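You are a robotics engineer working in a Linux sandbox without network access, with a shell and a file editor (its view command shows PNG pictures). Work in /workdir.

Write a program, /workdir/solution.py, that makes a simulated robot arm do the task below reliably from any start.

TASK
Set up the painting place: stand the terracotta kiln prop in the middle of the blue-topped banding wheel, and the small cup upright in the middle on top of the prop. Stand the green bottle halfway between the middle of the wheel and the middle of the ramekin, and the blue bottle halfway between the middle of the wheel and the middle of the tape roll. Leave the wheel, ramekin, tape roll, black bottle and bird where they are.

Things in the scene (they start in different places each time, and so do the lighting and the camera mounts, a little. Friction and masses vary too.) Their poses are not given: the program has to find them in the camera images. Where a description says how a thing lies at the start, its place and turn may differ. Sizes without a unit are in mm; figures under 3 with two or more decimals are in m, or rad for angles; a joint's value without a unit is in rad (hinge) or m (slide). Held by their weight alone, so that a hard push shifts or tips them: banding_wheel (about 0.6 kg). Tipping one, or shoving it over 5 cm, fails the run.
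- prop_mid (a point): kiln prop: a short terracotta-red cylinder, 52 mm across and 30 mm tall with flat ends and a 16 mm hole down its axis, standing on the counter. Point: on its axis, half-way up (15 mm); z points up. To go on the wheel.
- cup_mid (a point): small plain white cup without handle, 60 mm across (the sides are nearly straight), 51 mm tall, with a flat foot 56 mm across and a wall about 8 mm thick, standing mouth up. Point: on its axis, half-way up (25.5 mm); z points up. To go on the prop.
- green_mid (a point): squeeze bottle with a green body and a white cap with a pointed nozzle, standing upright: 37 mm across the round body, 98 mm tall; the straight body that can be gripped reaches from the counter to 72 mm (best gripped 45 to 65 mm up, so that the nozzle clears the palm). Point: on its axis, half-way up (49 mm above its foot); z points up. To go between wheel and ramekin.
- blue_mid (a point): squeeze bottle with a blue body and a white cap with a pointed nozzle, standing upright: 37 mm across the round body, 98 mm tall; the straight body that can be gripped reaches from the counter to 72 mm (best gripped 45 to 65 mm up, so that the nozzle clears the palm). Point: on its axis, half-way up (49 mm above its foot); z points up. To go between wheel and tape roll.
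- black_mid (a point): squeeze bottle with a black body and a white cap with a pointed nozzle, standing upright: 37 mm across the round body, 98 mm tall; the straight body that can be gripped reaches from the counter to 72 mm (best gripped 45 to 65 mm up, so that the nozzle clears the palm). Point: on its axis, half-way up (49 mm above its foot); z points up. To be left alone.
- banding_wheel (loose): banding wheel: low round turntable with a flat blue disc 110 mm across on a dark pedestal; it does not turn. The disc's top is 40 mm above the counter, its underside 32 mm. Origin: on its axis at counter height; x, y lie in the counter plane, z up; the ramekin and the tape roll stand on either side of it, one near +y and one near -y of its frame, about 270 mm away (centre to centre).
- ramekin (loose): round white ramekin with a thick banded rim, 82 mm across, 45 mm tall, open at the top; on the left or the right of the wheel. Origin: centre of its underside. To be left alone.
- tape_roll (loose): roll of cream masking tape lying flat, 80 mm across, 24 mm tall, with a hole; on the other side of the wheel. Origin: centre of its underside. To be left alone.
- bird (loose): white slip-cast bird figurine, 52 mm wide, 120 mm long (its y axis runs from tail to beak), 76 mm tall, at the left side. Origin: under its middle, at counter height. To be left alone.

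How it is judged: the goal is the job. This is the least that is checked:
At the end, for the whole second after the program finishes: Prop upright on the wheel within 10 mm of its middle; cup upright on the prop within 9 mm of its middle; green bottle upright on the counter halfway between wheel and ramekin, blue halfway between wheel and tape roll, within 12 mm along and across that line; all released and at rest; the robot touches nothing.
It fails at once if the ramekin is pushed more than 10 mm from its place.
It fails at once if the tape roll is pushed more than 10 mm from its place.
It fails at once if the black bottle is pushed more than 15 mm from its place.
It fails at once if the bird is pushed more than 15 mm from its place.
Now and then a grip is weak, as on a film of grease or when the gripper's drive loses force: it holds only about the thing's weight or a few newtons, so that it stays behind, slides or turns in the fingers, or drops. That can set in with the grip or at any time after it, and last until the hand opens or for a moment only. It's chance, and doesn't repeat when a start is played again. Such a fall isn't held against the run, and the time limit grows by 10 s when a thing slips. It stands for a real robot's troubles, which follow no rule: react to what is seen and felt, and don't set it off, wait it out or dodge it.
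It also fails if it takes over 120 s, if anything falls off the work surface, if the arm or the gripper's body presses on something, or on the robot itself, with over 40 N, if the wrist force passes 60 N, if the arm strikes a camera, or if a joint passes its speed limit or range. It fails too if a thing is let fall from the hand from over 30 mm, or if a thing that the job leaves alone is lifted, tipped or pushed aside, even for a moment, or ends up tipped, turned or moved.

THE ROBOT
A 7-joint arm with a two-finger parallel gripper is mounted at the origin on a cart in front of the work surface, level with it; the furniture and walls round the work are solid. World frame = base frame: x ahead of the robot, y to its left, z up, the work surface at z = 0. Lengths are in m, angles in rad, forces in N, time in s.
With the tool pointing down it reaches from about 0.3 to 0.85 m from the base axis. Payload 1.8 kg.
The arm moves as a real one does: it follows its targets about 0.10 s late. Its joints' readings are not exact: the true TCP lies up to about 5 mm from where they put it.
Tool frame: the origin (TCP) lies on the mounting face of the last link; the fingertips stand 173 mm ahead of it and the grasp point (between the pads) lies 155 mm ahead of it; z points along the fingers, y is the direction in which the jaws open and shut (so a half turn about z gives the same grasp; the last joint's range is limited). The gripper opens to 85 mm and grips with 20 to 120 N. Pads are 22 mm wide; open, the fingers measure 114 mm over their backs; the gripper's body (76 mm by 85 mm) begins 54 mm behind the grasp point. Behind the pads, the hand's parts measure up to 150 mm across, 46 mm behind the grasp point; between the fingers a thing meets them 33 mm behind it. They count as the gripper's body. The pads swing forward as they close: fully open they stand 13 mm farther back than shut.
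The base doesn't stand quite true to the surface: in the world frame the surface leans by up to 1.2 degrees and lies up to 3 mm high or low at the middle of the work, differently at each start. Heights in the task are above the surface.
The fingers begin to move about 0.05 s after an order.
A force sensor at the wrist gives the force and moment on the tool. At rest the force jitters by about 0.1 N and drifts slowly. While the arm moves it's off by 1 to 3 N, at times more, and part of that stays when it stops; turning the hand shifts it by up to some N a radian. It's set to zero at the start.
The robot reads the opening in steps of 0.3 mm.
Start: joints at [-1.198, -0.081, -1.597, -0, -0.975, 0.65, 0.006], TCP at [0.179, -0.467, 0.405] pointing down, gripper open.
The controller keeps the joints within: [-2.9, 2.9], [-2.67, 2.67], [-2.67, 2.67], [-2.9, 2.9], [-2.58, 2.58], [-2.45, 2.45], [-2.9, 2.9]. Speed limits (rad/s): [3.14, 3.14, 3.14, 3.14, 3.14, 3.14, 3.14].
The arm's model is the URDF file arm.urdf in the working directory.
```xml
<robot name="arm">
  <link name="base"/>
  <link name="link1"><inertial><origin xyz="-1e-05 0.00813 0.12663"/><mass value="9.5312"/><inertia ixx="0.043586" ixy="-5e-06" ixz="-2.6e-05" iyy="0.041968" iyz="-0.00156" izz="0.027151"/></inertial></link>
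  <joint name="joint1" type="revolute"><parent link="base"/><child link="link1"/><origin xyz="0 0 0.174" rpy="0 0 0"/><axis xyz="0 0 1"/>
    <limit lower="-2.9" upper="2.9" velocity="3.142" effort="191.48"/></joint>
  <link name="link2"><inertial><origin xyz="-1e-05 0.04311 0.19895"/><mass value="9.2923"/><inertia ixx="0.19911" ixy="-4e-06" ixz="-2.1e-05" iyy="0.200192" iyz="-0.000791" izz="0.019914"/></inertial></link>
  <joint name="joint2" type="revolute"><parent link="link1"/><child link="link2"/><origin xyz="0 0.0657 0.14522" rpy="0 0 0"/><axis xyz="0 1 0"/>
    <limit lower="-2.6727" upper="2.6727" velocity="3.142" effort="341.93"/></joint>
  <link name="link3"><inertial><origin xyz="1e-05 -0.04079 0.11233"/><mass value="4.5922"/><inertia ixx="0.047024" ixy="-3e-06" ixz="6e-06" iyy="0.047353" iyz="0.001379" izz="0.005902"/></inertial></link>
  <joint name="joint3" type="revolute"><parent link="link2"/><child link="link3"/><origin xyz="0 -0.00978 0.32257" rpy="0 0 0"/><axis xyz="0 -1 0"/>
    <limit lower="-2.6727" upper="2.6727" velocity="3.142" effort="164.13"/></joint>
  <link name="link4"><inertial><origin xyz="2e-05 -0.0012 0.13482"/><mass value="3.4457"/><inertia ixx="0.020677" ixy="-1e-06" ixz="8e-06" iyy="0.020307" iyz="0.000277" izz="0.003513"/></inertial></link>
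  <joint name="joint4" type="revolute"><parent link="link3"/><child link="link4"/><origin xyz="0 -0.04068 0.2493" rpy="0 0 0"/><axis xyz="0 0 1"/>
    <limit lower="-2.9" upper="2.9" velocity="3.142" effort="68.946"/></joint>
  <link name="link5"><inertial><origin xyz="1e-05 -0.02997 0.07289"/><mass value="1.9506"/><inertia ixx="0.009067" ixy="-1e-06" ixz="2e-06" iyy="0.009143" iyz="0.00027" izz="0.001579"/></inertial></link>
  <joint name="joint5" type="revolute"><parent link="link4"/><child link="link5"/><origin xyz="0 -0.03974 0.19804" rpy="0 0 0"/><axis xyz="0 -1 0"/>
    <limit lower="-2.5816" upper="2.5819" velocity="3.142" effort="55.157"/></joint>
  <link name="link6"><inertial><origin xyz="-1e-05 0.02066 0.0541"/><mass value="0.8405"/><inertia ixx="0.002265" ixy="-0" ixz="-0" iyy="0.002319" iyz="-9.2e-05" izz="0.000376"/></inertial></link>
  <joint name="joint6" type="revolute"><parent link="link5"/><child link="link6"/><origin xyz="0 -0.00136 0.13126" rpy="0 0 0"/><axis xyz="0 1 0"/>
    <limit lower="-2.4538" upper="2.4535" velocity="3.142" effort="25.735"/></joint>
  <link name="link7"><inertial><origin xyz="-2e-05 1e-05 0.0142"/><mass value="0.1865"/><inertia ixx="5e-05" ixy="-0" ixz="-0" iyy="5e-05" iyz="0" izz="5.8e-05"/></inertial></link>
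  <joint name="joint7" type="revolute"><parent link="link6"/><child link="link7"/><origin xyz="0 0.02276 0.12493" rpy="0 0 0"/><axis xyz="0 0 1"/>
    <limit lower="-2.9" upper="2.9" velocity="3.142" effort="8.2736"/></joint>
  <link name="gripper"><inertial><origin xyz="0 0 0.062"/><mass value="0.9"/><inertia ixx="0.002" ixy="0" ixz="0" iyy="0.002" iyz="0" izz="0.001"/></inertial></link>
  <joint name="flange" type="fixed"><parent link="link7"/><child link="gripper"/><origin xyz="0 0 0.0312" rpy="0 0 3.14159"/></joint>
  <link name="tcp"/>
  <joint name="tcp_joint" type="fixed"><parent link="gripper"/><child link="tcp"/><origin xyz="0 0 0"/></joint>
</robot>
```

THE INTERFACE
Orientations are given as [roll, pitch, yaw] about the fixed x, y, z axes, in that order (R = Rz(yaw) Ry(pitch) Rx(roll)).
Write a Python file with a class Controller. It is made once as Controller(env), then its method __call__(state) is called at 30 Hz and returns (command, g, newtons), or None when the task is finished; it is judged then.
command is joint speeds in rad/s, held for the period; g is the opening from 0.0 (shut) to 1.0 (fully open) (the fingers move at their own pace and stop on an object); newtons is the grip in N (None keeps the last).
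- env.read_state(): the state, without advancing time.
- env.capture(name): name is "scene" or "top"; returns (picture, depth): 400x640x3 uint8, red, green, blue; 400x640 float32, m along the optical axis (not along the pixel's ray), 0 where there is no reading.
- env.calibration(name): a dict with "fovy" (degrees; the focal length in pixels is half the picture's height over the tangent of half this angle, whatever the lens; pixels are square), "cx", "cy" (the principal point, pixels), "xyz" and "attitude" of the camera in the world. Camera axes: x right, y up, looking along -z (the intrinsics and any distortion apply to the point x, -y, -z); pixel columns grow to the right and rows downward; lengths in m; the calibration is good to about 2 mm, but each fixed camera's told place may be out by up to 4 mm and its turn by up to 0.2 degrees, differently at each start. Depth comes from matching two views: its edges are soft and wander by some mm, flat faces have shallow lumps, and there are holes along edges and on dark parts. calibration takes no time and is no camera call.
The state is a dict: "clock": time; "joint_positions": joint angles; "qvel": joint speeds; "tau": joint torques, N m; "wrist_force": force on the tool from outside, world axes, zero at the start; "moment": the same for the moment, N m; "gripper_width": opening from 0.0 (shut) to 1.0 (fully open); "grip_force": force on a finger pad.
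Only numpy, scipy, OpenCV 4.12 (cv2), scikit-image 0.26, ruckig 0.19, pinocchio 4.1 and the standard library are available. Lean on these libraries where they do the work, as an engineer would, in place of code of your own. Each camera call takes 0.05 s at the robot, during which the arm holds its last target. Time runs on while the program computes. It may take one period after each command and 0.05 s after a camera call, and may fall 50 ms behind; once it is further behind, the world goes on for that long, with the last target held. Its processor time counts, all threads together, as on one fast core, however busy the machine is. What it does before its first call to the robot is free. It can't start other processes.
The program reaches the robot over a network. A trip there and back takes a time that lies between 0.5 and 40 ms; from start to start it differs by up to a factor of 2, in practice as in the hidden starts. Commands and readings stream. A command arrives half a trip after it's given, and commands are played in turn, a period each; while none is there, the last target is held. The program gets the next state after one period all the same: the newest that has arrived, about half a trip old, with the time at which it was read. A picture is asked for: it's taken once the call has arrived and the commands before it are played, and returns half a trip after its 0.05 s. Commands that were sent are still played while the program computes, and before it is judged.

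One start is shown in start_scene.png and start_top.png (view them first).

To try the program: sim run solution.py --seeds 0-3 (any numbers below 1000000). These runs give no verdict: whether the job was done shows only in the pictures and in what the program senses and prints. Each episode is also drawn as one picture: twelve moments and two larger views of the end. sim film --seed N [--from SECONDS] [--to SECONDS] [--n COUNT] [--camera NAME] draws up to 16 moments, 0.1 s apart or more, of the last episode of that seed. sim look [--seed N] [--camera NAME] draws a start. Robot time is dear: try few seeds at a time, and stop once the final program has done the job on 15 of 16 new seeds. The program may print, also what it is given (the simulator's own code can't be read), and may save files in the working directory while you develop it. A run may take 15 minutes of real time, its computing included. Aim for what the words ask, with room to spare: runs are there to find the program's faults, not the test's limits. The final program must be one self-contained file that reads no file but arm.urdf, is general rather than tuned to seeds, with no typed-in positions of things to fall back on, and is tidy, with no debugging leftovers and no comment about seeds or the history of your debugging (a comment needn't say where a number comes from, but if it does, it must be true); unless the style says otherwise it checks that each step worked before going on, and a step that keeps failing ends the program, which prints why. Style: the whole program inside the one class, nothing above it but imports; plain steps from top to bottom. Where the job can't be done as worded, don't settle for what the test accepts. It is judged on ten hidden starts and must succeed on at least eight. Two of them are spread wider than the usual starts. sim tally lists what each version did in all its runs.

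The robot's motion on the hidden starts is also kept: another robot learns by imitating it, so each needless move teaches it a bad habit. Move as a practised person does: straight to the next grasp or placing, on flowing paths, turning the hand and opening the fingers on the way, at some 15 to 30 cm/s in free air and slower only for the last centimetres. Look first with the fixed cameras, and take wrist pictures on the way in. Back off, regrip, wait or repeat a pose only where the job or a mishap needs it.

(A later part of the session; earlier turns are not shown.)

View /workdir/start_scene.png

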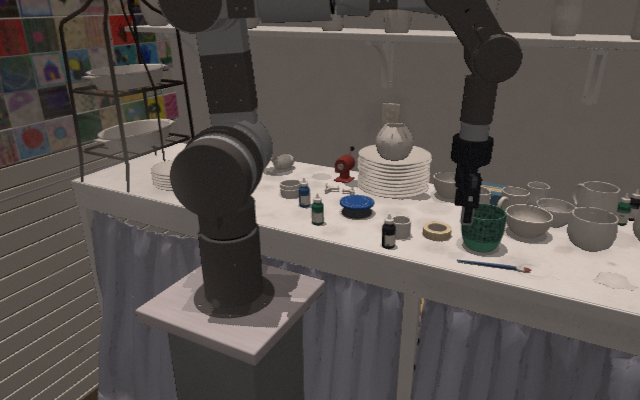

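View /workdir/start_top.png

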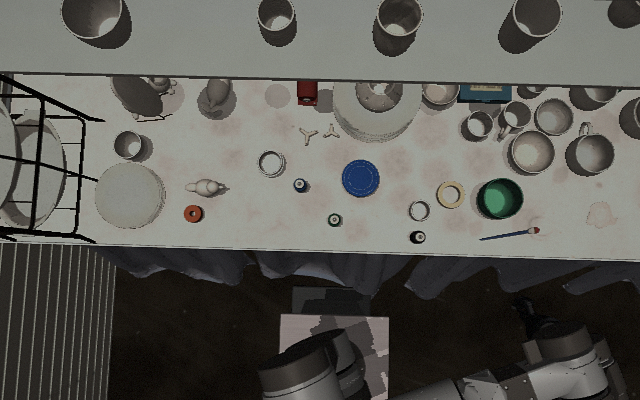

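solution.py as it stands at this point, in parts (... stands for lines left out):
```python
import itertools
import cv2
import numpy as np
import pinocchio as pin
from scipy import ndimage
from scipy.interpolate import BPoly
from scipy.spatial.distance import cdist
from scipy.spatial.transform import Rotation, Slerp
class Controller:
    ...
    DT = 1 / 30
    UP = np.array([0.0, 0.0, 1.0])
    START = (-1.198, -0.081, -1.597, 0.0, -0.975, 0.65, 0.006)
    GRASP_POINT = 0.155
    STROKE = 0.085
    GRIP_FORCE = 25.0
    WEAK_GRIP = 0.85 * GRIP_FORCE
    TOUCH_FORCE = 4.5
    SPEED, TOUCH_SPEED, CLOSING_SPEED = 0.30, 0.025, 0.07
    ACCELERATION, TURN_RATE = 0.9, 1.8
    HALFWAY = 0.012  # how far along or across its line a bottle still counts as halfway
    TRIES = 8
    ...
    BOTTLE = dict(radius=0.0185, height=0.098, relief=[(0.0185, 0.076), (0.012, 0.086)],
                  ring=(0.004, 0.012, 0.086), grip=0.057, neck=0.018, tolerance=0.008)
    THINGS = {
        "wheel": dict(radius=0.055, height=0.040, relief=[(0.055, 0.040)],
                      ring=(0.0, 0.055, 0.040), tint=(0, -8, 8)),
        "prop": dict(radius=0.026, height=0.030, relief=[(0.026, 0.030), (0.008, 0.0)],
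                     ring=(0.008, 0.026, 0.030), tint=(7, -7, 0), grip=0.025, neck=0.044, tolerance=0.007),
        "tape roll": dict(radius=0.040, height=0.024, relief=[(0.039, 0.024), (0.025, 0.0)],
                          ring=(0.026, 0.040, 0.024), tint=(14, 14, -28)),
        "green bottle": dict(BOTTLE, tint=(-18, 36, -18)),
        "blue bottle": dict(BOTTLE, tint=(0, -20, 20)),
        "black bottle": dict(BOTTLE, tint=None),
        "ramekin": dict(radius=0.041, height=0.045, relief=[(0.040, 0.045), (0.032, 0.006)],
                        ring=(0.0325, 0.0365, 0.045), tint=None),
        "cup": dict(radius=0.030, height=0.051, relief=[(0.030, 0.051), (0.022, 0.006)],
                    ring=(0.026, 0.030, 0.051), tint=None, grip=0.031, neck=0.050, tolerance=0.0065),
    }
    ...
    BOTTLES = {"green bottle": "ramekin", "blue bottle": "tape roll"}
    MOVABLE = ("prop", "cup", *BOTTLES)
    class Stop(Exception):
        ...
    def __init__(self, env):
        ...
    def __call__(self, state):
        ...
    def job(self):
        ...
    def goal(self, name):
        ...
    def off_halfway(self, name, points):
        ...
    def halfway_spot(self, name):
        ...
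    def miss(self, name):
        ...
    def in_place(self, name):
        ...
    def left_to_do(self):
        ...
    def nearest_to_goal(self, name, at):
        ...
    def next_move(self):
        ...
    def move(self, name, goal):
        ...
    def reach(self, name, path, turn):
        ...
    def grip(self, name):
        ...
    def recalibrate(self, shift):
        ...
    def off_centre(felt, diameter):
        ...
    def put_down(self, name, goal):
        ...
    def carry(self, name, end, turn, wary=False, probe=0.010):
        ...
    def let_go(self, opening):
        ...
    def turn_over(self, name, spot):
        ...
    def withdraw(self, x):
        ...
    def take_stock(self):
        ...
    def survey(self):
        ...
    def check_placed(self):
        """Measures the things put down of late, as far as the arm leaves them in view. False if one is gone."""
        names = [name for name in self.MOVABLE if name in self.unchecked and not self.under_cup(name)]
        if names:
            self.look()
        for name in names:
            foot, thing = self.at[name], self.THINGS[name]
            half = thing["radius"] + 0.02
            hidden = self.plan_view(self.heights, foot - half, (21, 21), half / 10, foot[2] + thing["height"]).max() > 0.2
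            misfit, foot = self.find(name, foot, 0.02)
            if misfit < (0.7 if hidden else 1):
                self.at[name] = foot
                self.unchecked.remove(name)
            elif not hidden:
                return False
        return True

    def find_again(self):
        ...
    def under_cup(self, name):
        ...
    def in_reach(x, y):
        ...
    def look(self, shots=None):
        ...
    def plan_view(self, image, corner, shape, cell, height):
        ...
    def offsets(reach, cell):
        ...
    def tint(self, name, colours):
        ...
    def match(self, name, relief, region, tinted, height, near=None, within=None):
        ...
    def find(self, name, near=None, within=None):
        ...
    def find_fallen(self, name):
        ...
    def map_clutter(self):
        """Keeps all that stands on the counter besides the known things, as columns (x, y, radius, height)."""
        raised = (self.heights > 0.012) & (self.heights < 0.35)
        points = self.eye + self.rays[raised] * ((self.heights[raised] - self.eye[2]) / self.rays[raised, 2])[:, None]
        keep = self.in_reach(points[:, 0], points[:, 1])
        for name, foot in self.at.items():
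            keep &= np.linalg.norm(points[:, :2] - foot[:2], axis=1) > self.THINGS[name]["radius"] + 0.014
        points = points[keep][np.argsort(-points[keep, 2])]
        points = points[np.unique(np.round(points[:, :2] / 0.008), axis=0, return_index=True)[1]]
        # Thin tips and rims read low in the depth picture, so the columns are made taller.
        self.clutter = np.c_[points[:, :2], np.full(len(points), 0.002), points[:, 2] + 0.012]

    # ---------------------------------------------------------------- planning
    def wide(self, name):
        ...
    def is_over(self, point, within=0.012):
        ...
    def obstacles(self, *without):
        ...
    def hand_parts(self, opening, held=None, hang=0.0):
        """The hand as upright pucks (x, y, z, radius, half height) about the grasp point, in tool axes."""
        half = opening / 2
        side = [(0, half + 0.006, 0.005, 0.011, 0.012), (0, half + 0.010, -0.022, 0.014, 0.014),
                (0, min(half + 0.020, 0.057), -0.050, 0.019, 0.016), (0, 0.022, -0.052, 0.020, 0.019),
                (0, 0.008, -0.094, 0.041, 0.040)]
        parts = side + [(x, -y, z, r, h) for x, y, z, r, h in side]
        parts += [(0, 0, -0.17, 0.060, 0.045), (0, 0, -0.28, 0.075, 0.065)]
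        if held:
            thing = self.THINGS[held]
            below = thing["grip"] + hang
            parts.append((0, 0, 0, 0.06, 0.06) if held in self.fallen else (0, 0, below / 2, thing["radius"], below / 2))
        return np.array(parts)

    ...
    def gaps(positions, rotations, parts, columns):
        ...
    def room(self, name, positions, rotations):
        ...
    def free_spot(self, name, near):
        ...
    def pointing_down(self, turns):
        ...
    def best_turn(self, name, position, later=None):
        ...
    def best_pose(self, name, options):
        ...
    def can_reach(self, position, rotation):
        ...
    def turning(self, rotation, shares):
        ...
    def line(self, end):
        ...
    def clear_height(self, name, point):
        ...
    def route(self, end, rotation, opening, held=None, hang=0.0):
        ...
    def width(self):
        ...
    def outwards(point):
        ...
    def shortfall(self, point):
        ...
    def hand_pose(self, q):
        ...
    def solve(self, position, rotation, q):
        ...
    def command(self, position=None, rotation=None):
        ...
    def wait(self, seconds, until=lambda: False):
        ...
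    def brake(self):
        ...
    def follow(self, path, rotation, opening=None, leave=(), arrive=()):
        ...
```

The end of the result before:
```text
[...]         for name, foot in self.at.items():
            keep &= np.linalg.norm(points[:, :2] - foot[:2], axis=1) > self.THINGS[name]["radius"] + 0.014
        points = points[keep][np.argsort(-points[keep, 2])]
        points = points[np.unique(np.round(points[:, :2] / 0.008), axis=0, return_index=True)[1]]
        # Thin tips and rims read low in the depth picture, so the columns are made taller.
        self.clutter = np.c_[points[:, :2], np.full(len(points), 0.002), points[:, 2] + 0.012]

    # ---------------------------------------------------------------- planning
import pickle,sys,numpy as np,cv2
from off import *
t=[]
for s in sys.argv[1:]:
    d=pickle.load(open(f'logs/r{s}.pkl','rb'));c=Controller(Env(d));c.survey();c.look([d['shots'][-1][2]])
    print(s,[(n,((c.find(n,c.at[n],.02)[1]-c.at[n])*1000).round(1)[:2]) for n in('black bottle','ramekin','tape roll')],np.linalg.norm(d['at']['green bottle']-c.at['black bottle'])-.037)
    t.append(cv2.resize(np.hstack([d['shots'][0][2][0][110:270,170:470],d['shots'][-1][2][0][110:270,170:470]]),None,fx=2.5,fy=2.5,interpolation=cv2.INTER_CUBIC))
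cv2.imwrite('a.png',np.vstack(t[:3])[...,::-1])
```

```bash
cd /workdir && cat probe.py; cat off.py; ls data | tr '\n' ' '; sim run probe.py --seeds 201 | head
```

```text
import pickle, hashlib
class Controller:
    def __init__(s, env):
        d={'state':env.read_state(),'top_cal':env.calibration('top'),'top':[env.capture('top') for _ in range(3)]}
        h=hashlib.md5(d['top'][0][0].tobytes()).hexdigest()[:6]
        pickle.dump(d,open(f'data/p_{h}.pkl','wb')); print('KEY',h)
    def __call__(s,state): return None
import pickle,sys,time,glob,numpy as np,cv2
from solution import Controller
np.set_printoptions(linewidth=200,suppress=True,precision=4)
class Env:
    def __init__(s,d): s.d=d;s.i=0
    def read_state(s): return s.d['state']
    def calibration(s,n): return s.d[n+'_cal']
    def capture(s,n): s.i+=1; return s.d[n][s.i%len(s.d[n])]
class C(Controller):
    def find(s,name,*a,**k):
        r=super().find(name,*a,**k);m=s.misfit.copy();b=s.best
        m[max(0,b[0]-10):b[0]+10,max(0,b[1]-10):b[1]+10]=9
        print('  %-8s'%name,r,'misfit %.2f next %.2f'%(s.misfit.min(),m.min()),s.shift*1000);return r
if __name__=='__main__':
  rows=[]
  for f in sys.argv[1:]:
    c=C(Env(pickle.load(open(f,'rb'))));t=time.process_time();c.survey();print(f,time.process_time()-t,len(c.clutter))
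    t=[]
    for n,p in c.at.items():
        i,o,h=c.THINGS[n]['ring'];cell=.0005
        im=np.clip(c.plan_view(c.colours,p[:2]-120*cell,(241,241),cell,h)*190,0,255).astype('u1')
        for a in range(0,360,30):cv2.ellipse(im,(120,120),(round(o/cell),)*2,0,a,a+8,(255,0,255),1)
        t.append(im)
    rows.append(np.hstack(t))
  cv2.imwrite('a.png',np.vstack(rows[:8])[...,::-1])
s0.pkl s1.pkl s100.pkl s101.pkl s102.pkl s103.pkl s104.pkl s105.pkl s106.pkl s107.pkl s108.pkl s109.pkl s110.pkl s111.pkl s112.pkl s113.pkl s114.pkl s115.pkl s116.pkl s117.pkl s118.pkl s119.pkl s120.pkl s121.pkl s122.pkl s123.pkl s124.pkl s125.pkl s126.pkl s127.pkl s128.pkl s129.pkl s130.pkl s131.pkl s132.pkl s133.pkl s134.pkl s135.pkl s136.pkl s137.pkl s138.pkl s139.pkl s140.pkl s141.pkl s142.pkl s143.pkl s144.pkl s145.pkl s146.pkl s147.pkl s2.pkl s3.pkl s4.pkl s5.pkl s6.pkl s7.pkl seed 201: ran (1.45 s)
  peaks (forces smoothed over 0.04 s; joint_speed as a share of its limit): {'wrist_N': 0.8, 'joint_speed': 0.01}
  printed:
    KEY a0bca9
1 run
```

```bash
cd /workdir && mv data/p_a0bca9.pkl data/s201.pkl && cat > crowd.py <<'E'
import sys,pickle,numpy as np,cv2
from off import *
from scipy.spatial.distance import cdist
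for f in sys.argv[1:]:
    c=Controller(Env(pickle.load(open(f,'rb'))));c.survey()
    out=[]
    for n,p in c.at.items():
        d=np.linalg.norm(c.clutter[:,:2]-p[:2],axis=1)-c.THINGS[n]['radius']
        m=d<0.03
        if m.any(): out.append((n,int(m.sum()),[(round(a*1000),round(b*1000-12)) for a,b in zip(d[m],c.clutter[m,3])][:5]))
    print(f,out)
    for n in c.BOTTLES:c.halfway_spot(n)
    if len(sys.argv)==2:
        print(c.at,[(c.at['wheel']+c.at[o])/2 for o in c.BOTTLES.values()])
        p=c.at['green bottle']
        h=c.plan_view(c.heights,p-.1,(400,400),.0005,0.03);col=c.plan_view(c.colours,p-.1,(400,400),.0005,0.03)
        cv2.imwrite('a.png',np.hstack([cv2.applyColorMap(np.uint8(np.clip(h*2500,0,255)),cv2.COLORMAP_JET),np.uint8(np.clip(col*190,0,255))[...,::-1]]))
E
python crowd.py data/s*.pkl; python crowd.py data/s201.pkl
```

View /workdir/a.png

```text
data/s0.pkl [('green bottle', 5, [(15, 13), (16, 15), (16, 13), (14, 19), (15, 16)]), ('blue bottle', 6, [(16, 13), (16, 14), (15, 18), (17, 13), (15, 18)])]
data/s1.pkl [('green bottle', 6, [(17, 15), (20, 12), (14, 25), (15, 25), (18, 13)]), ('black bottle', 4, [(15, 13), (14, 16), (16, 15), (15, 15)])]
data/s100.pkl [('green bottle', 4, [(15, 15), (15, 19), (14, 21), (17, 15)]), ('black bottle', 8, [(17, 13), (16, 14), (16, 19), (14, 20), (15, 21)])]
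data/s101.pkl [('blue bottle', 6, [(14, 17), (15, 19), (16, 20), (16, 18), (14, 18)])]
data/s102.pkl []
the green bottle's place is crowded: it goes 8 mm from halfway
data/s103.pkl [('black bottle', 6, [(15, 18), (17, 16), (17, 19), (15, 25), (16, 25)])]
data/s104.pkl []
data/s105.pkl [('blue bottle', 6, [(17, 15), (21, 12), (15, 23), (15, 28), (20, 13)])]
data/s106.pkl [('black bottle', 1, [(15, 13)]), ('cup', 2, [(14, 12), (15, 14)])]
data/s107.pkl [('blue bottle', 5, [(16, 17), (17, 17), (15, 24), (17, 15), (16, 14)])]
data/s108.pkl [('blue bottle', 11, [(15, 15), (16, 22), (18, 22), (17, 30), (24, 14)])]
data/s109.pkl [('wheel', 3, [(29, 135), (29, 133), (30, 119)])]
data/s110.pkl [('green bottle', 1, [(14, 12)]), ('black bottle', 2, [(16, 14), (15, 19)])]
data/s111.pkl []
data/s112.pkl [('black bottle', 4, [(15, 13), (16, 14), (16, 15), (15, 15)])]
data/s113.pkl [('black bottle', 5, [(15, 22), (14, 25), (15, 24), (17, 15), (15, 14)])]
data/s114.pkl [('tape roll', 6, [(29, 86), (26, 85), (27, 85), (24, 84), (29, 79)]), ('green bottle', 3, [(15, 15), (16, 16), (14, 17)])]
data/s115.pkl [('green bottle', 2, [(14, 16), (15, 13)]), ('blue bottle', 4, [(14, 13), (15, 18), (14, 22), (16, 19)]), ('black bottle', 3, [(15, 12), (15, 14), (14, 14)]), ('ramekin', 2, [(25, 14), (19, 14)])]
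data/s116.pkl [('green bottle', 5, [(14, 14), (17, 13), (14, 22), (15, 20), (15, 20)]), ('blue bottle', 5, [(15, 20), (17, 18), (15, 21), (16, 14), (14, 15)])]
data/s117.pkl [('tape roll', 4, [(28, 28), (24, 14), (30, 66), (26, 29)]), ('blue bottle', 8, [(15, 13), (15, 18), (19, 15), (20, 16), (22, 14)]), ('black bottle', 1, [(14, 16)])]
data/s118.pkl [('prop', 3, [(25, 51), (27, 59), (28, 37)]), ('green bottle', 2, [(15, 18), (17, 13)])]
data/s119.pkl [('green bottle', 1, [(16, 13)])]
data/s120.pkl [('green bottle', 5, [(16, 18), (17, 20), (21, 15), (14, 29), (16, 17)]), ('blue bottle', 2, [(14, 12), (15, 12)]), ('ramekin', 5, [(23, 12), (23, 26), (27, 59), (26, 48), (25, 13)])]
data/s121.pkl [('blue bottle', 6, [(14, 14), (15, 16), (15, 16), (14, 17), (15, 15)]), ('black bottle', 3, [(14, 20), (14, 17), (16, 18)])]
data/s122.pkl []
data/s123.pkl []
data/s124.pkl [('blue bottle', 3, [(14, 13), (15, 13), (14, 15)])]
data/s125.pkl [('green bottle', 6, [(15, 13), (17, 15), (19, 12), (17, 13), (15, 17)])]
data/s126.pkl [('tape roll', 4, [(29, 77), (25, 17), (28, 102), (28, 23)]), ('green bottle', 2, [(14, 14), (15, 15)]), ('blue bottle', 1, [(15, 12)]), ('black bottle', 3, [(14, 16), (16, 16), (14, 16)]), ('cup', 3, [(15, 18), (16, 13), (15, 15)])]
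data/s127.pkl []
data/s128.pkl [('blue bottle', 5, [(16, 14), (15, 21), (21, 13), (16, 21), (15, 20)]), ('black bottle', 11, [(15, 18), (14, 17), (20, 16), (15, 25), (20, 15)])]
data/s129.pkl [('green bottle', 9, [(17, 15), (15, 13), (17, 16), (16, 20), (19, 15)])]
data/s130.pkl [('green bottle', 5, [(17, 15), (19, 18), (20, 18), (14, 29), (15, 24)])]
the green bottle's place is crowded: it goes 12 mm from halfway
data/s131.pkl [('blue bottle', 4, [(14, 18), (15, 17), (17, 12), (16, 13)])]
data/s132.pkl []
data/s133.pkl [('blue bottle', 12, [(17, 13), (16, 13), (19, 14), (15, 23), (22, 14)])]
data/s134.pkl [('green bottle', 6, [(15, 13), (17, 13), (15, 20), (18, 17), (16, 19)])]
data/s135.pkl [('green bottle', 1, [(15, 14)]), ('blue bottle', 6, [(14, 16), (15, 19), (17, 12), (15, 17), (15, 19)])]
data/s136.pkl [('green bottle', 2, [(15, 20), (14, 12)]), ('black bottle', 3, [(14, 12), (16, 12), (15, 14)])]
data/s137.pkl []
data/s138.pkl [('blue bottle', 4, [(19, 13), (15, 23), (14, 23), (16, 16)])]
data/s139.pkl [('green bottle', 4, [(14, 17), (17, 14), (17, 13), (14, 18)]), ('blue bottle', 8, [(14, 13), (15, 16), (14, 18), (15, 22), (14, 13)])]
data/s140.pkl [('green bottle', 1, [(14, 13)]), ('blue bottle', 5, [(14, 17), (16, 17), (15, 22), (15, 21), (15, 17)]), ('black bottle', 2, [(15, 12), (14, 17)])]
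data/s141.pkl [('black bottle', 3, [(17, 13), (17, 15), (15, 15)])]
data/s142.pkl [('blue bottle', 3, [(15, 12), (16, 17), (16, 17)])]
data/s143.pkl []
data/s144.pkl [('black bottle', 8, [(15, 18), (16, 12), (18, 14), (20, 13), (19, 15)])]
data/s145.pkl [('green bottle', 2, [(14, 21), (16, 15)]), ('blue bottle', 2, [(14, 13), (15, 12)]), ('black bottle', 2, [(14, 13), (14, 13)])]
data/s146.pkl [('green bottle', 3, [(14, 17), (16, 13), (14, 19)]), ('blue bottle', 4, [(14, 20), (14, 20), (16, 14), (14, 14)]), ('black bottle', 8, [(18, 17), (14, 23), (19, 21), (16, 24), (17, 22)])]
data/s147.pkl []
data/s2.pkl [('blue bottle', 4, [(16, 12), (15, 18), (16, 18), (14, 19)])]
data/s201.pkl [('green bottle', 1, [(14, 14)]), ('blue bottle', 3, [(15, 20), (14, 20), (14, 19)])]
the green bottle's place is crowded: it goes 8 mm from halfway
data/s3.pkl [('blue bottle', 6, [(15, 12), (14, 19), (18, 14), (15, 17), (16, 13)])]
data/s4.pkl [('green bottle', 1, [(15, 14)]), ('blue bottle', 8, [(15, 14), (16, 19), (17, 17), (15, 24), (21, 12)])]
data/s5.pkl []
data/s6.pkl [('blue bottle', 1, [(14, 12)])]
data/s7.pkl [('green bottle', 4, [(15, 13), (16, 14), (16, 13), (14, 14)]), ('black bottle', 10, [(20, 12), (15, 21), (21, 13), (16, 24), (21, 13)])]
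data/s201.pkl [('green bottle', 1, [(14, 14)]), ('blue bottle', 3, [(15, 20), (14, 20), (14, 19)])]
the green bottle's place is crowded: it goes 8 mm from halfway
{'wheel': array([0.562, 0.   , 0.   ]), 'prop': array([ 0.445, -0.265,  0.   ]), 'tape roll': array([ 0.574, -0.268,  0.   ]), 'green bottle': array([0.513 , 0.1335, 0.    ]), 'blue bottle': array([ 0.397 , -0.3445,  0.    ]), 'black bottle': array([0.445 , 0.0315, 0.    ]), 'ramekin': array([0.5545, 0.2715, 0.    ]), 'cup': array([0.4195, 0.3525, 0.    ])} [array([0.5583, 0.1358, 0.    ]), array([ 0.568, -0.134,  0.   ])]
```

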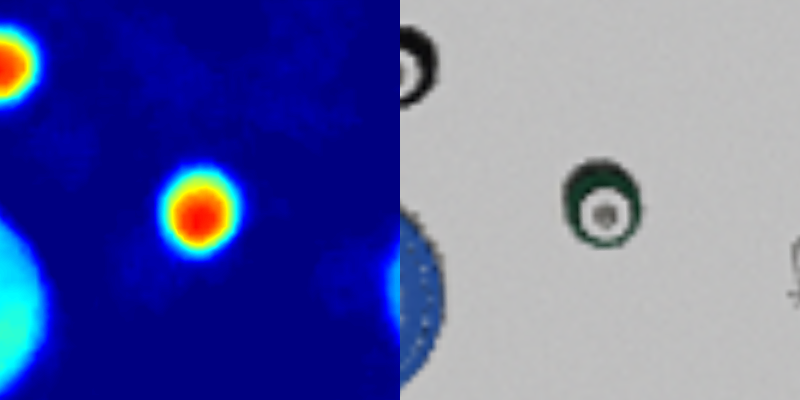

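```bash
cd /workdir && cp solution.py solution_v101.py && python - <<'E'
s=open('solution.py').read()
old=s[s.index('        raised = (self.heights > 0.012)'):s.index('        points = points[keep][np.argsort')]
new='''        raised = (self.heights > 0.012) & (self.heights < 0.35)
        slopes = self.rays[raised] / self.rays[raised, 2:]
        points = self.eye + slopes * (self.heights[raised, None] - self.eye[2])
        keep = self.in_reach(points[:, 0], points[:, 1])
        for name, foot in self.at.items():
            # A thing's soft depth edge runs from its top down into its shadow, so test each ray at the top too.
            radius, top = self.THINGS[name]["relief"][0]
            for height in (points[:, 2:], np.maximum(points[:, 2:], top)):
                passing = self.eye + slopes * (height - self.eye[2])
                keep &= np.linalg.norm(passing[:, :2] - foot[:2], axis=1) > radius + 0.015
'''
open('solution.py','w').write(s.replace(old,new))
E
python crowd.py data/s*.pkl | grep -v '\[\]$'
```

```text
the green bottle's place is crowded: it goes 8 mm from halfway
data/s109.pkl [('wheel', 3, [(29, 135), (29, 133), (30, 119)])]
data/s114.pkl [('tape roll', 6, [(29, 86), (25, 85), (27, 85), (24, 84), (29, 79)])]
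data/s117.pkl [('tape roll', 4, [(28, 28), (24, 14), (30, 66), (26, 29)])]
data/s118.pkl [('prop', 3, [(25, 51), (26, 59), (28, 37)])]
data/s120.pkl [('ramekin', 5, [(23, 12), (23, 26), (28, 59), (26, 48), (25, 13)])]
data/s126.pkl [('tape roll', 4, [(29, 77), (25, 17), (28, 102), (28, 23)])]
the green bottle's place is crowded: it goes 12 mm from halfway
data/s139.pkl [('blue bottle', 3, [(28, 14), (27, 17), (26, 13)])]
```

```bash
cd /workdir && awk 'length>120{print FILENAME": "FNR": "length}' solution.py; python dry.py data/s*.pkl 2>&1 | tail -70
```

```text
solution.py: 432: 122
solution.py: 637: 121
s0 pgbc 21.7s worst blue bottle 0.56 wheel [ 0.561 -0.016] d 267 272 room [22. 22. 22. 22.] q7 1.8 zmax 0.14 done:
s1 gbpc 20.7s worst cup 0.58 wheel [ 0.584 -0.016] d 274 269 room [22. 22. 22. 22.] q7 0.5 zmax 0.15 done:
s100 pgcb 21.0s worst black bottle 0.73 wheel [0.578 0.043] d 272 272 room [22. 22. 22. 22.] q7 1.9 zmax 0.17 done:
s101 gbpc 21.2s worst ramekin 0.62 wheel [0.549 0.03 ] d 272 271 room [22. 22. 22. 20.] q7 2.0 zmax 0.14 done:
s102 pcbg 21.8s worst cup 0.44 wheel [ 0.459 -0.02 ] d 272 269 room [16. 22. 22. 22.] q7 2.3 zmax 0.16 the g
s103 bgpc 21.7s worst cup 0.52 wheel [0.573 0.02 ] d 269 270 room [22. 22. 22. 22.] q7 2.2 zmax 0.14 done:
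s104 gpbc 22.9s worst black bottle 0.54 wheel [0.584 0.001] d 271 267 room [22. 22. 22. 22.] q7 2.1 zmax 0.14 done:
s105 bpgc 23.1s worst tape roll 0.58 wheel [0.498 0.165] d 270 266 room [22. 22. 22. 22.] q7 2.1 zmax 0.15 done:
s106 pgbc 22.2s worst cup 0.61 wheel [0.571 0.039] d 269 274 room [22. 22. 22. 22.] q7 1.6 zmax 0.15 done:
s107 pgbc 24.7s worst blue bottle 0.56 wheel [ 0.518 -0.041] d 269 268 room [22. 22. 22. 22.] q7 1.7 zmax 0.17 done:
s108 bgpc 22.5s worst blue bottle 0.61 wheel [ 0.594 -0.004] d 269 268 room [22. 22. 22. 22.] q7 2.2 zmax 0.14 done:
s109 pbgc 22.2s worst cup 0.53 wheel [ 0.576 -0.074] d 269 268 room [22. 22. 22. 22.] q7 1.6 zmax 0.15 done:
s110 pbgc 22.8s worst tape roll 0.56 wheel [ 0.567 -0.047] d 274 273 room [22. 22. 22. 22.] q7 1.8 zmax 0.15 done:
s111 pcbg 21.1s worst tape roll 0.47 wheel [0.566 0.025] d 267 271 room [22. 18. 22. 22.] q7 2.2 zmax 0.17 done:
s112 pcbg 21.9s worst tape roll 0.47 wheel [0.583 0.057] d 272 270 room [22. 22. 22. 22.] q7 2.2 zmax 0.16 done:
s113 bpgc 21.6s worst black bottle 0.49 wheel [0.564 0.084] d 269 272 room [22. 22. 22. 22.] q7 2.0 zmax 0.14 done:
s114 gpbc 23.5s worst green bottle 0.44 wheel [ 0.507 -0.078] d 271 273 room [22. 22. 22. 22.] q7 1.7 zmax 0.15 done:
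s115 pcbg 23.0s worst ramekin 0.51 wheel [ 0.457 -0.064] d 270 266 room [22. 22. 22. 22.] q7 1.5 zmax 0.17 done:
s116 bpcg 22.4s worst tape roll 0.66 wheel [0.537 0.078] d 270 269 room [22. 22. 22. 22.] q7 1.6 zmax 0.16 done:
s117 gpbc 22.9s worst tape roll 0.52 wheel [0.52  0.087] d 271 269 room [22. 22. 15. 22.] q7 1.7 zmax 0.15 done:
s118 gbpc 21.8s worst cup 0.51 wheel [0.585 0.038] d 266 265 room [22. 22. 15. 22.] q7 2.2 zmax 0.14 done:
s119 gpbc 21.5s worst cup 0.59 wheel [0.551 0.107] d 267 265 room [22. 22. 22. 22.] q7 1.7 zmax 0.14 done:
s120 pbgc 22.6s worst ramekin 0.60 wheel [0.531 0.023] d 269 267 room [22. 22. 22. 22.] q7 1.9 zmax 0.16 done:
s121 bpcg 21.9s worst tape roll 0.53 wheel [0.565 0.078] d 273 271 room [22. 22. 22. 22.] q7 1.5 zmax 0.16 done:
s122 pgbc 22.6s worst blue bottle 0.50 wheel [ 0.544 -0.037] d 272 268 room [22. 22. 22. 22.] q7 2.1 zmax 0.17 done:
s123 pgcb 21.6s worst black bottle 0.61 wheel [0.538 0.029] d 267 272 room [22. 22. 22. 22.] q7 2.2 zmax 0.17 done:
s124 pcgb 23.9s worst cup 0.50 wheel [ 0.47  -0.016] d 273 269 room [15. 22. 22. 22.] q7 2.0 zmax 0.21 done:
s125 pgbc 22.4s worst green bottle 0.49 wheel [0.507 0.014] d 272 270 room [22. 22. 22. 22.] q7 1.9 zmax 0.14 done:
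s126 gpbc 22.0s worst green bottle 0.60 wheel [0.584 0.044] d 268 272 room [22. 22. 22. 22.] q7 1.5 zmax 0.14 done:
s127 gpbc 22.1s worst cup 0.61 wheel [ 0.568 -0.033] d 272 272 room [20. 22. 22. 22.] q7 2.2 zmax 0.14 done:
s128 pgbc 23.5s worst blue bottle 0.56 wheel [0.519 0.046] d 271 269 room [22. 22. 22. 22.] q7 1.7 zmax 0.14 done:
s129 gpbc 22.0s worst cup 0.73 wheel [ 0.56  -0.098] d 271 270 room [22. 22. 22. 22.] q7 1.9 zmax 0.14 done:
s130 pcbg 23.1s worst tape roll 0.64 wheel [0.45  0.031] d 269 271 room [22. 22. 22. 22.] q7 2.2 zmax 0.20 the g
s131 gpcb 21.7s worst black bottle 0.64 wheel [0.557 0.071] d 272 266 room [22. 22. 22. 22.] q7 2.1 zmax 0.16 done:
s132 gpbc 21.8s worst ramekin 0.46 wheel [ 0.592 -0.02 ] d 272 272 room [22. 22. 22. 22.] q7 1.7 zmax 0.14 done:
s133 bpcg 21.7s worst blue bottle 0.68 wheel [0.54  0.042] d 270 268 room [22. 22. 22. 22.] q7 1.7 zmax 0.17 done:
s134 pbgc 21.8s worst green bottle 0.51 wheel [ 0.553 -0.   ] d 272 272 room [22. 22. 22. 22.] q7 1.8 zmax 0.15 done:
s135 bpgc 21.6s worst cup 0.49 wheel [ 0.486 -0.044] d 269 271 room [22. 22. 22. 22.] q7 2.1 zmax 0.15 done:
s136 gpbc 21.6s worst cup 0.60 wheel [ 0.58 -0.06] d 269 269 room [22. 22. 22. 22.] q7 1.9 zmax 0.14 done:
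s137 pbgc 21.6s worst tape roll 0.52 wheel [0.568 0.003] d 270 271 room [16. 22. 22. 22.] q7 1.0 zmax 0.15 done:
s138 bpgc 22.0s worst tape roll 0.50 wheel [ 0.591 -0.004] d 270 269 room [22. 22. 22. 22.] q7 1.8 zmax 0.15 done:
s139 gpbc 22.2s worst cup 0.55 wheel [0.539 0.047] d 269 267 room [22. 22. 22. 22.] q7 1.1 zmax 0.15 done:
s140 gbpc 23.0s worst tape roll 0.48 wheel [ 0.574 -0.007] d 269 265 room [22. 22. 22. 22.] q7 2.0 zmax 0.14 done:
s141 pgbc 20.5s worst cup 0.61 wheel [0.538 0.041] d 270 272 room [22. 22. 22. 22.] q7 1.5 zmax 0.14 done:
s142 pgbc 22.6s worst prop 0.45 wheel [ 0.559 -0.064] d 273 270 room [22. 22. 22. 22.] q7 1.7 zmax 0.18 done:
s143 bpgc 21.6s worst tape roll 0.59 wheel [0.561 0.149] d 271 271 room [22. 22. 22. 22.] q7 2.2 zmax 0.15 done:
s144 gpbc 21.2s worst ramekin 0.53 wheel [ 0.572 -0.022] d 271 266 room [22. 22. 22. 22.] q7 1.8 zmax 0.14 done:
s145 pbgc 22.5s worst green bottle 0.53 wheel [ 0.556 -0.03 ] d 269 271 room [22. 22. 22. 22.] q7 1.5 zmax 0.15 done:
s146 bpgc 21.2s worst tape roll 0.64 wheel [ 0.541 -0.003] d 273 267 room [22. 22. 22. 22.] q7 1.9 zmax 0.14 done:
s147 pgbc 21.6s worst cup 0.61 wheel [ 0.589 -0.006] d 269 274 room [22. 22. 22. 22.] q7 1.4 zmax 0.14 done:
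s2 bgpc 22.3s worst cup 0.44 wheel [0.594 0.041] d 268 270 room [22. 22. 22. 22.] q7 1.9 zmax 0.14 done:
s201 bpgc 20.8s worst blue bottle 0.43 wheel [0.562 0.   ] d 272 268 room [22. 22. 22. 22.] q7 2.3 zmax 0.14 done:
s3 pgbc 23.4s worst black bottle 0.56 wheel [0.573 0.001] d 273 269 room [22. 22. 22. 22.] q7 1.2 zmax 0.15 done:
s4 pbgc 21.8s worst black bottle 0.57 wheel [ 0.527 -0.018] d 270 269 room [22. 22. 22. 22.] q7 1.9 zmax 0.15 done:
s5 pcgb 22.9s worst cup 0.53 wheel [ 0.502 -0.001] d 269 269 room [22. 22. 22. 22.] q7 1.5 zmax 0.20 done:
s6 pgbc 22.7s worst cup 0.58 wheel [0.574 0.075] d 272 273 room [22. 22. 22. 22.] q7 1.9 zmax 0.15 done:
s7 bpcg 22.5s worst cup 0.64 wheel [0.541 0.148] d 271 272 room [22. 22. 22. 22.] q7 1.7 zmax 0.17 done:
```

```bash
cd /workdir && python - <<'E'
s=open('solution.py').read()
def e(a,b):
    global s
    assert s.count(a)==1,a
    s=s.replace(a,b)
e('''            hidden = self.plan_view(self.heights, foot - half, (21, 21), half / 10, foot[2] + thing["height"]).max() > 0.2
''','''            around = self.plan_view(self.heights, foot - half, (21, 21), half / 10, foot[2] + thing["height"])
            hidden = around.max() > 0.2
''')
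e('''            below = thing["grip"] + hang
            parts.append((0, 0, 0, 0.06, 0.06) if held in self.fallen else (0, 0, below / 2, thing["radius"], below / 2))
''','''            middle = (thing["grip"] + hang) / 2
            parts.append((0, 0, 0, 0.06, 0.06) if held in self.fallen else (0, 0, middle, thing["radius"], middle))
''')
open('solution.py','w').write(s)
E
python dry.py data/s201.pkl data/s130.pkl; md5sum solution.py; sim run solution.py --seeds 204-211
```

```text
s201 bpgc 20.8s worst blue bottle 0.43 wheel [0.562 0.   ] d 272 268 room [22. 22. 22. 22.] q7 2.3 zmax 0.14 done:
s130 pcbg 23.1s worst tape roll 0.64 wheel [0.45  0.031] d 269 271 room [22. 22. 22. 22.] q7 2.2 zmax 0.20 the g
dba2973ec2a90f182463747de1873329  solution.py
seed 204: ran (23.38 s, 0.12 s of it while the program computed)
  peaks (forces smoothed over 0.04 s; joint_speed as a share of its limit): {'wrist_N': 19.56, 'joint_speed': 0.3}
  printed:
    done: prop seen 1.6 mm off, cup seen 1.8 mm off, green bottle seen 2.7 mm off, blue bottle seen 1.0 mm off
seed 205: ran (23.77 s, 0.18 s of it while the program computed)
  peaks (forces smoothed over 0.04 s; joint_speed as a share of its limit): {'wrist_N': 13.74, 'joint_speed': 0.32}
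  printed:
    done: prop seen 0.0 mm off, cup seen 1.0 mm off, green bottle seen 1.1 mm off, blue bottle seen 0.5 mm off
seed 206: ran (25.17 s, 0.13 s of it while the program computed)
  peaks (forces smoothed over 0.04 s; joint_speed as a share of its limit): {'wrist_N': 19.15, 'joint_speed': 0.28}
  printed:
    the grip on the blue bottle is weak: setting it down
    done: prop seen 1.1 mm off, cup seen 0.7 mm off, green bottle seen 1.0 mm off, blue bottle seen 1.0 mm off
seed 207: ran (23.93 s, 0.14 s of it while the program computed)
  peaks (forces smoothed over 0.04 s; joint_speed as a share of its limit): {'wrist_N': 20.73, 'joint_speed': 0.48}
  printed:
    done: prop seen 2.5 mm off, cup seen 2.5 mm off, green bottle seen 0.5 mm off, blue bottle seen 3.0 mm off
seed 208: ran (22.56 s, 0.13 s of it while the program computed)
  peaks (forces smoothed over 0.04 s; joint_speed as a share of its limit): {'wrist_N': 17.31, 'joint_speed': 0.5}
  printed:
    done: prop seen 2.1 mm off, cup seen 1.6 mm off, green bottle seen 2.5 mm off, blue bottle seen 1.0 mm off
seed 209: ran (22.23 s, 0.14 s of it while the program computed)
  peaks (forces smoothed over 0.04 s; joint_speed as a share of its limit): {'wrist_N': 17.13, 'joint_speed': 0.3}
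  printed:
    done: prop seen 2.5 mm off, cup seen 3.8 mm off, green bottle seen 0.6 mm off, blue bottle seen 0.6 mm off
seed 210: ran (22.79 s, 0.13 s of it while the program computed)
  peaks (forces smoothed over 0.04 s; joint_speed as a share of its limit): {'wrist_N': 18.65, 'joint_speed': 0.69}
  printed:
    done: prop seen 2.1 mm off, cup seen 1.4 mm off, green bottle seen 2.1 mm off, blue bottle seen 1.5 mm off
seed 211: ran (22.47 s, 0.15 s of it while the program computed)
  peaks (forces smoothed over 0.04 s; joint_speed as a share of its limit): {'wrist_N': 18.32, 'joint_speed': 0.52}
  printed:
    done: prop seen 2.2 mm off, cup seen 3.6 mm off, green bottle seen 2.0 mm off, blue bottle seen 1.0 mm off
seed 204 drawn, picture: /workdir/pics/film_110_204.png
seed 205 drawn, picture: /workdir/pics/film_110_205.png
seed 206 drawn, picture: /workdir/pics/film_110_206.png
seed 207 drawn, picture: /workdir/pics/film_110_207.png
seed 208 drawn, picture: /workdir/pics/film_110_208.png
seed 209 drawn, picture: /workdir/pics/film_110_209.png
seed 210 drawn, picture: /workdir/pics/film_110_210.png
seed 211 drawn, picture: /workdir/pics/film_110_211.png
8 run
```

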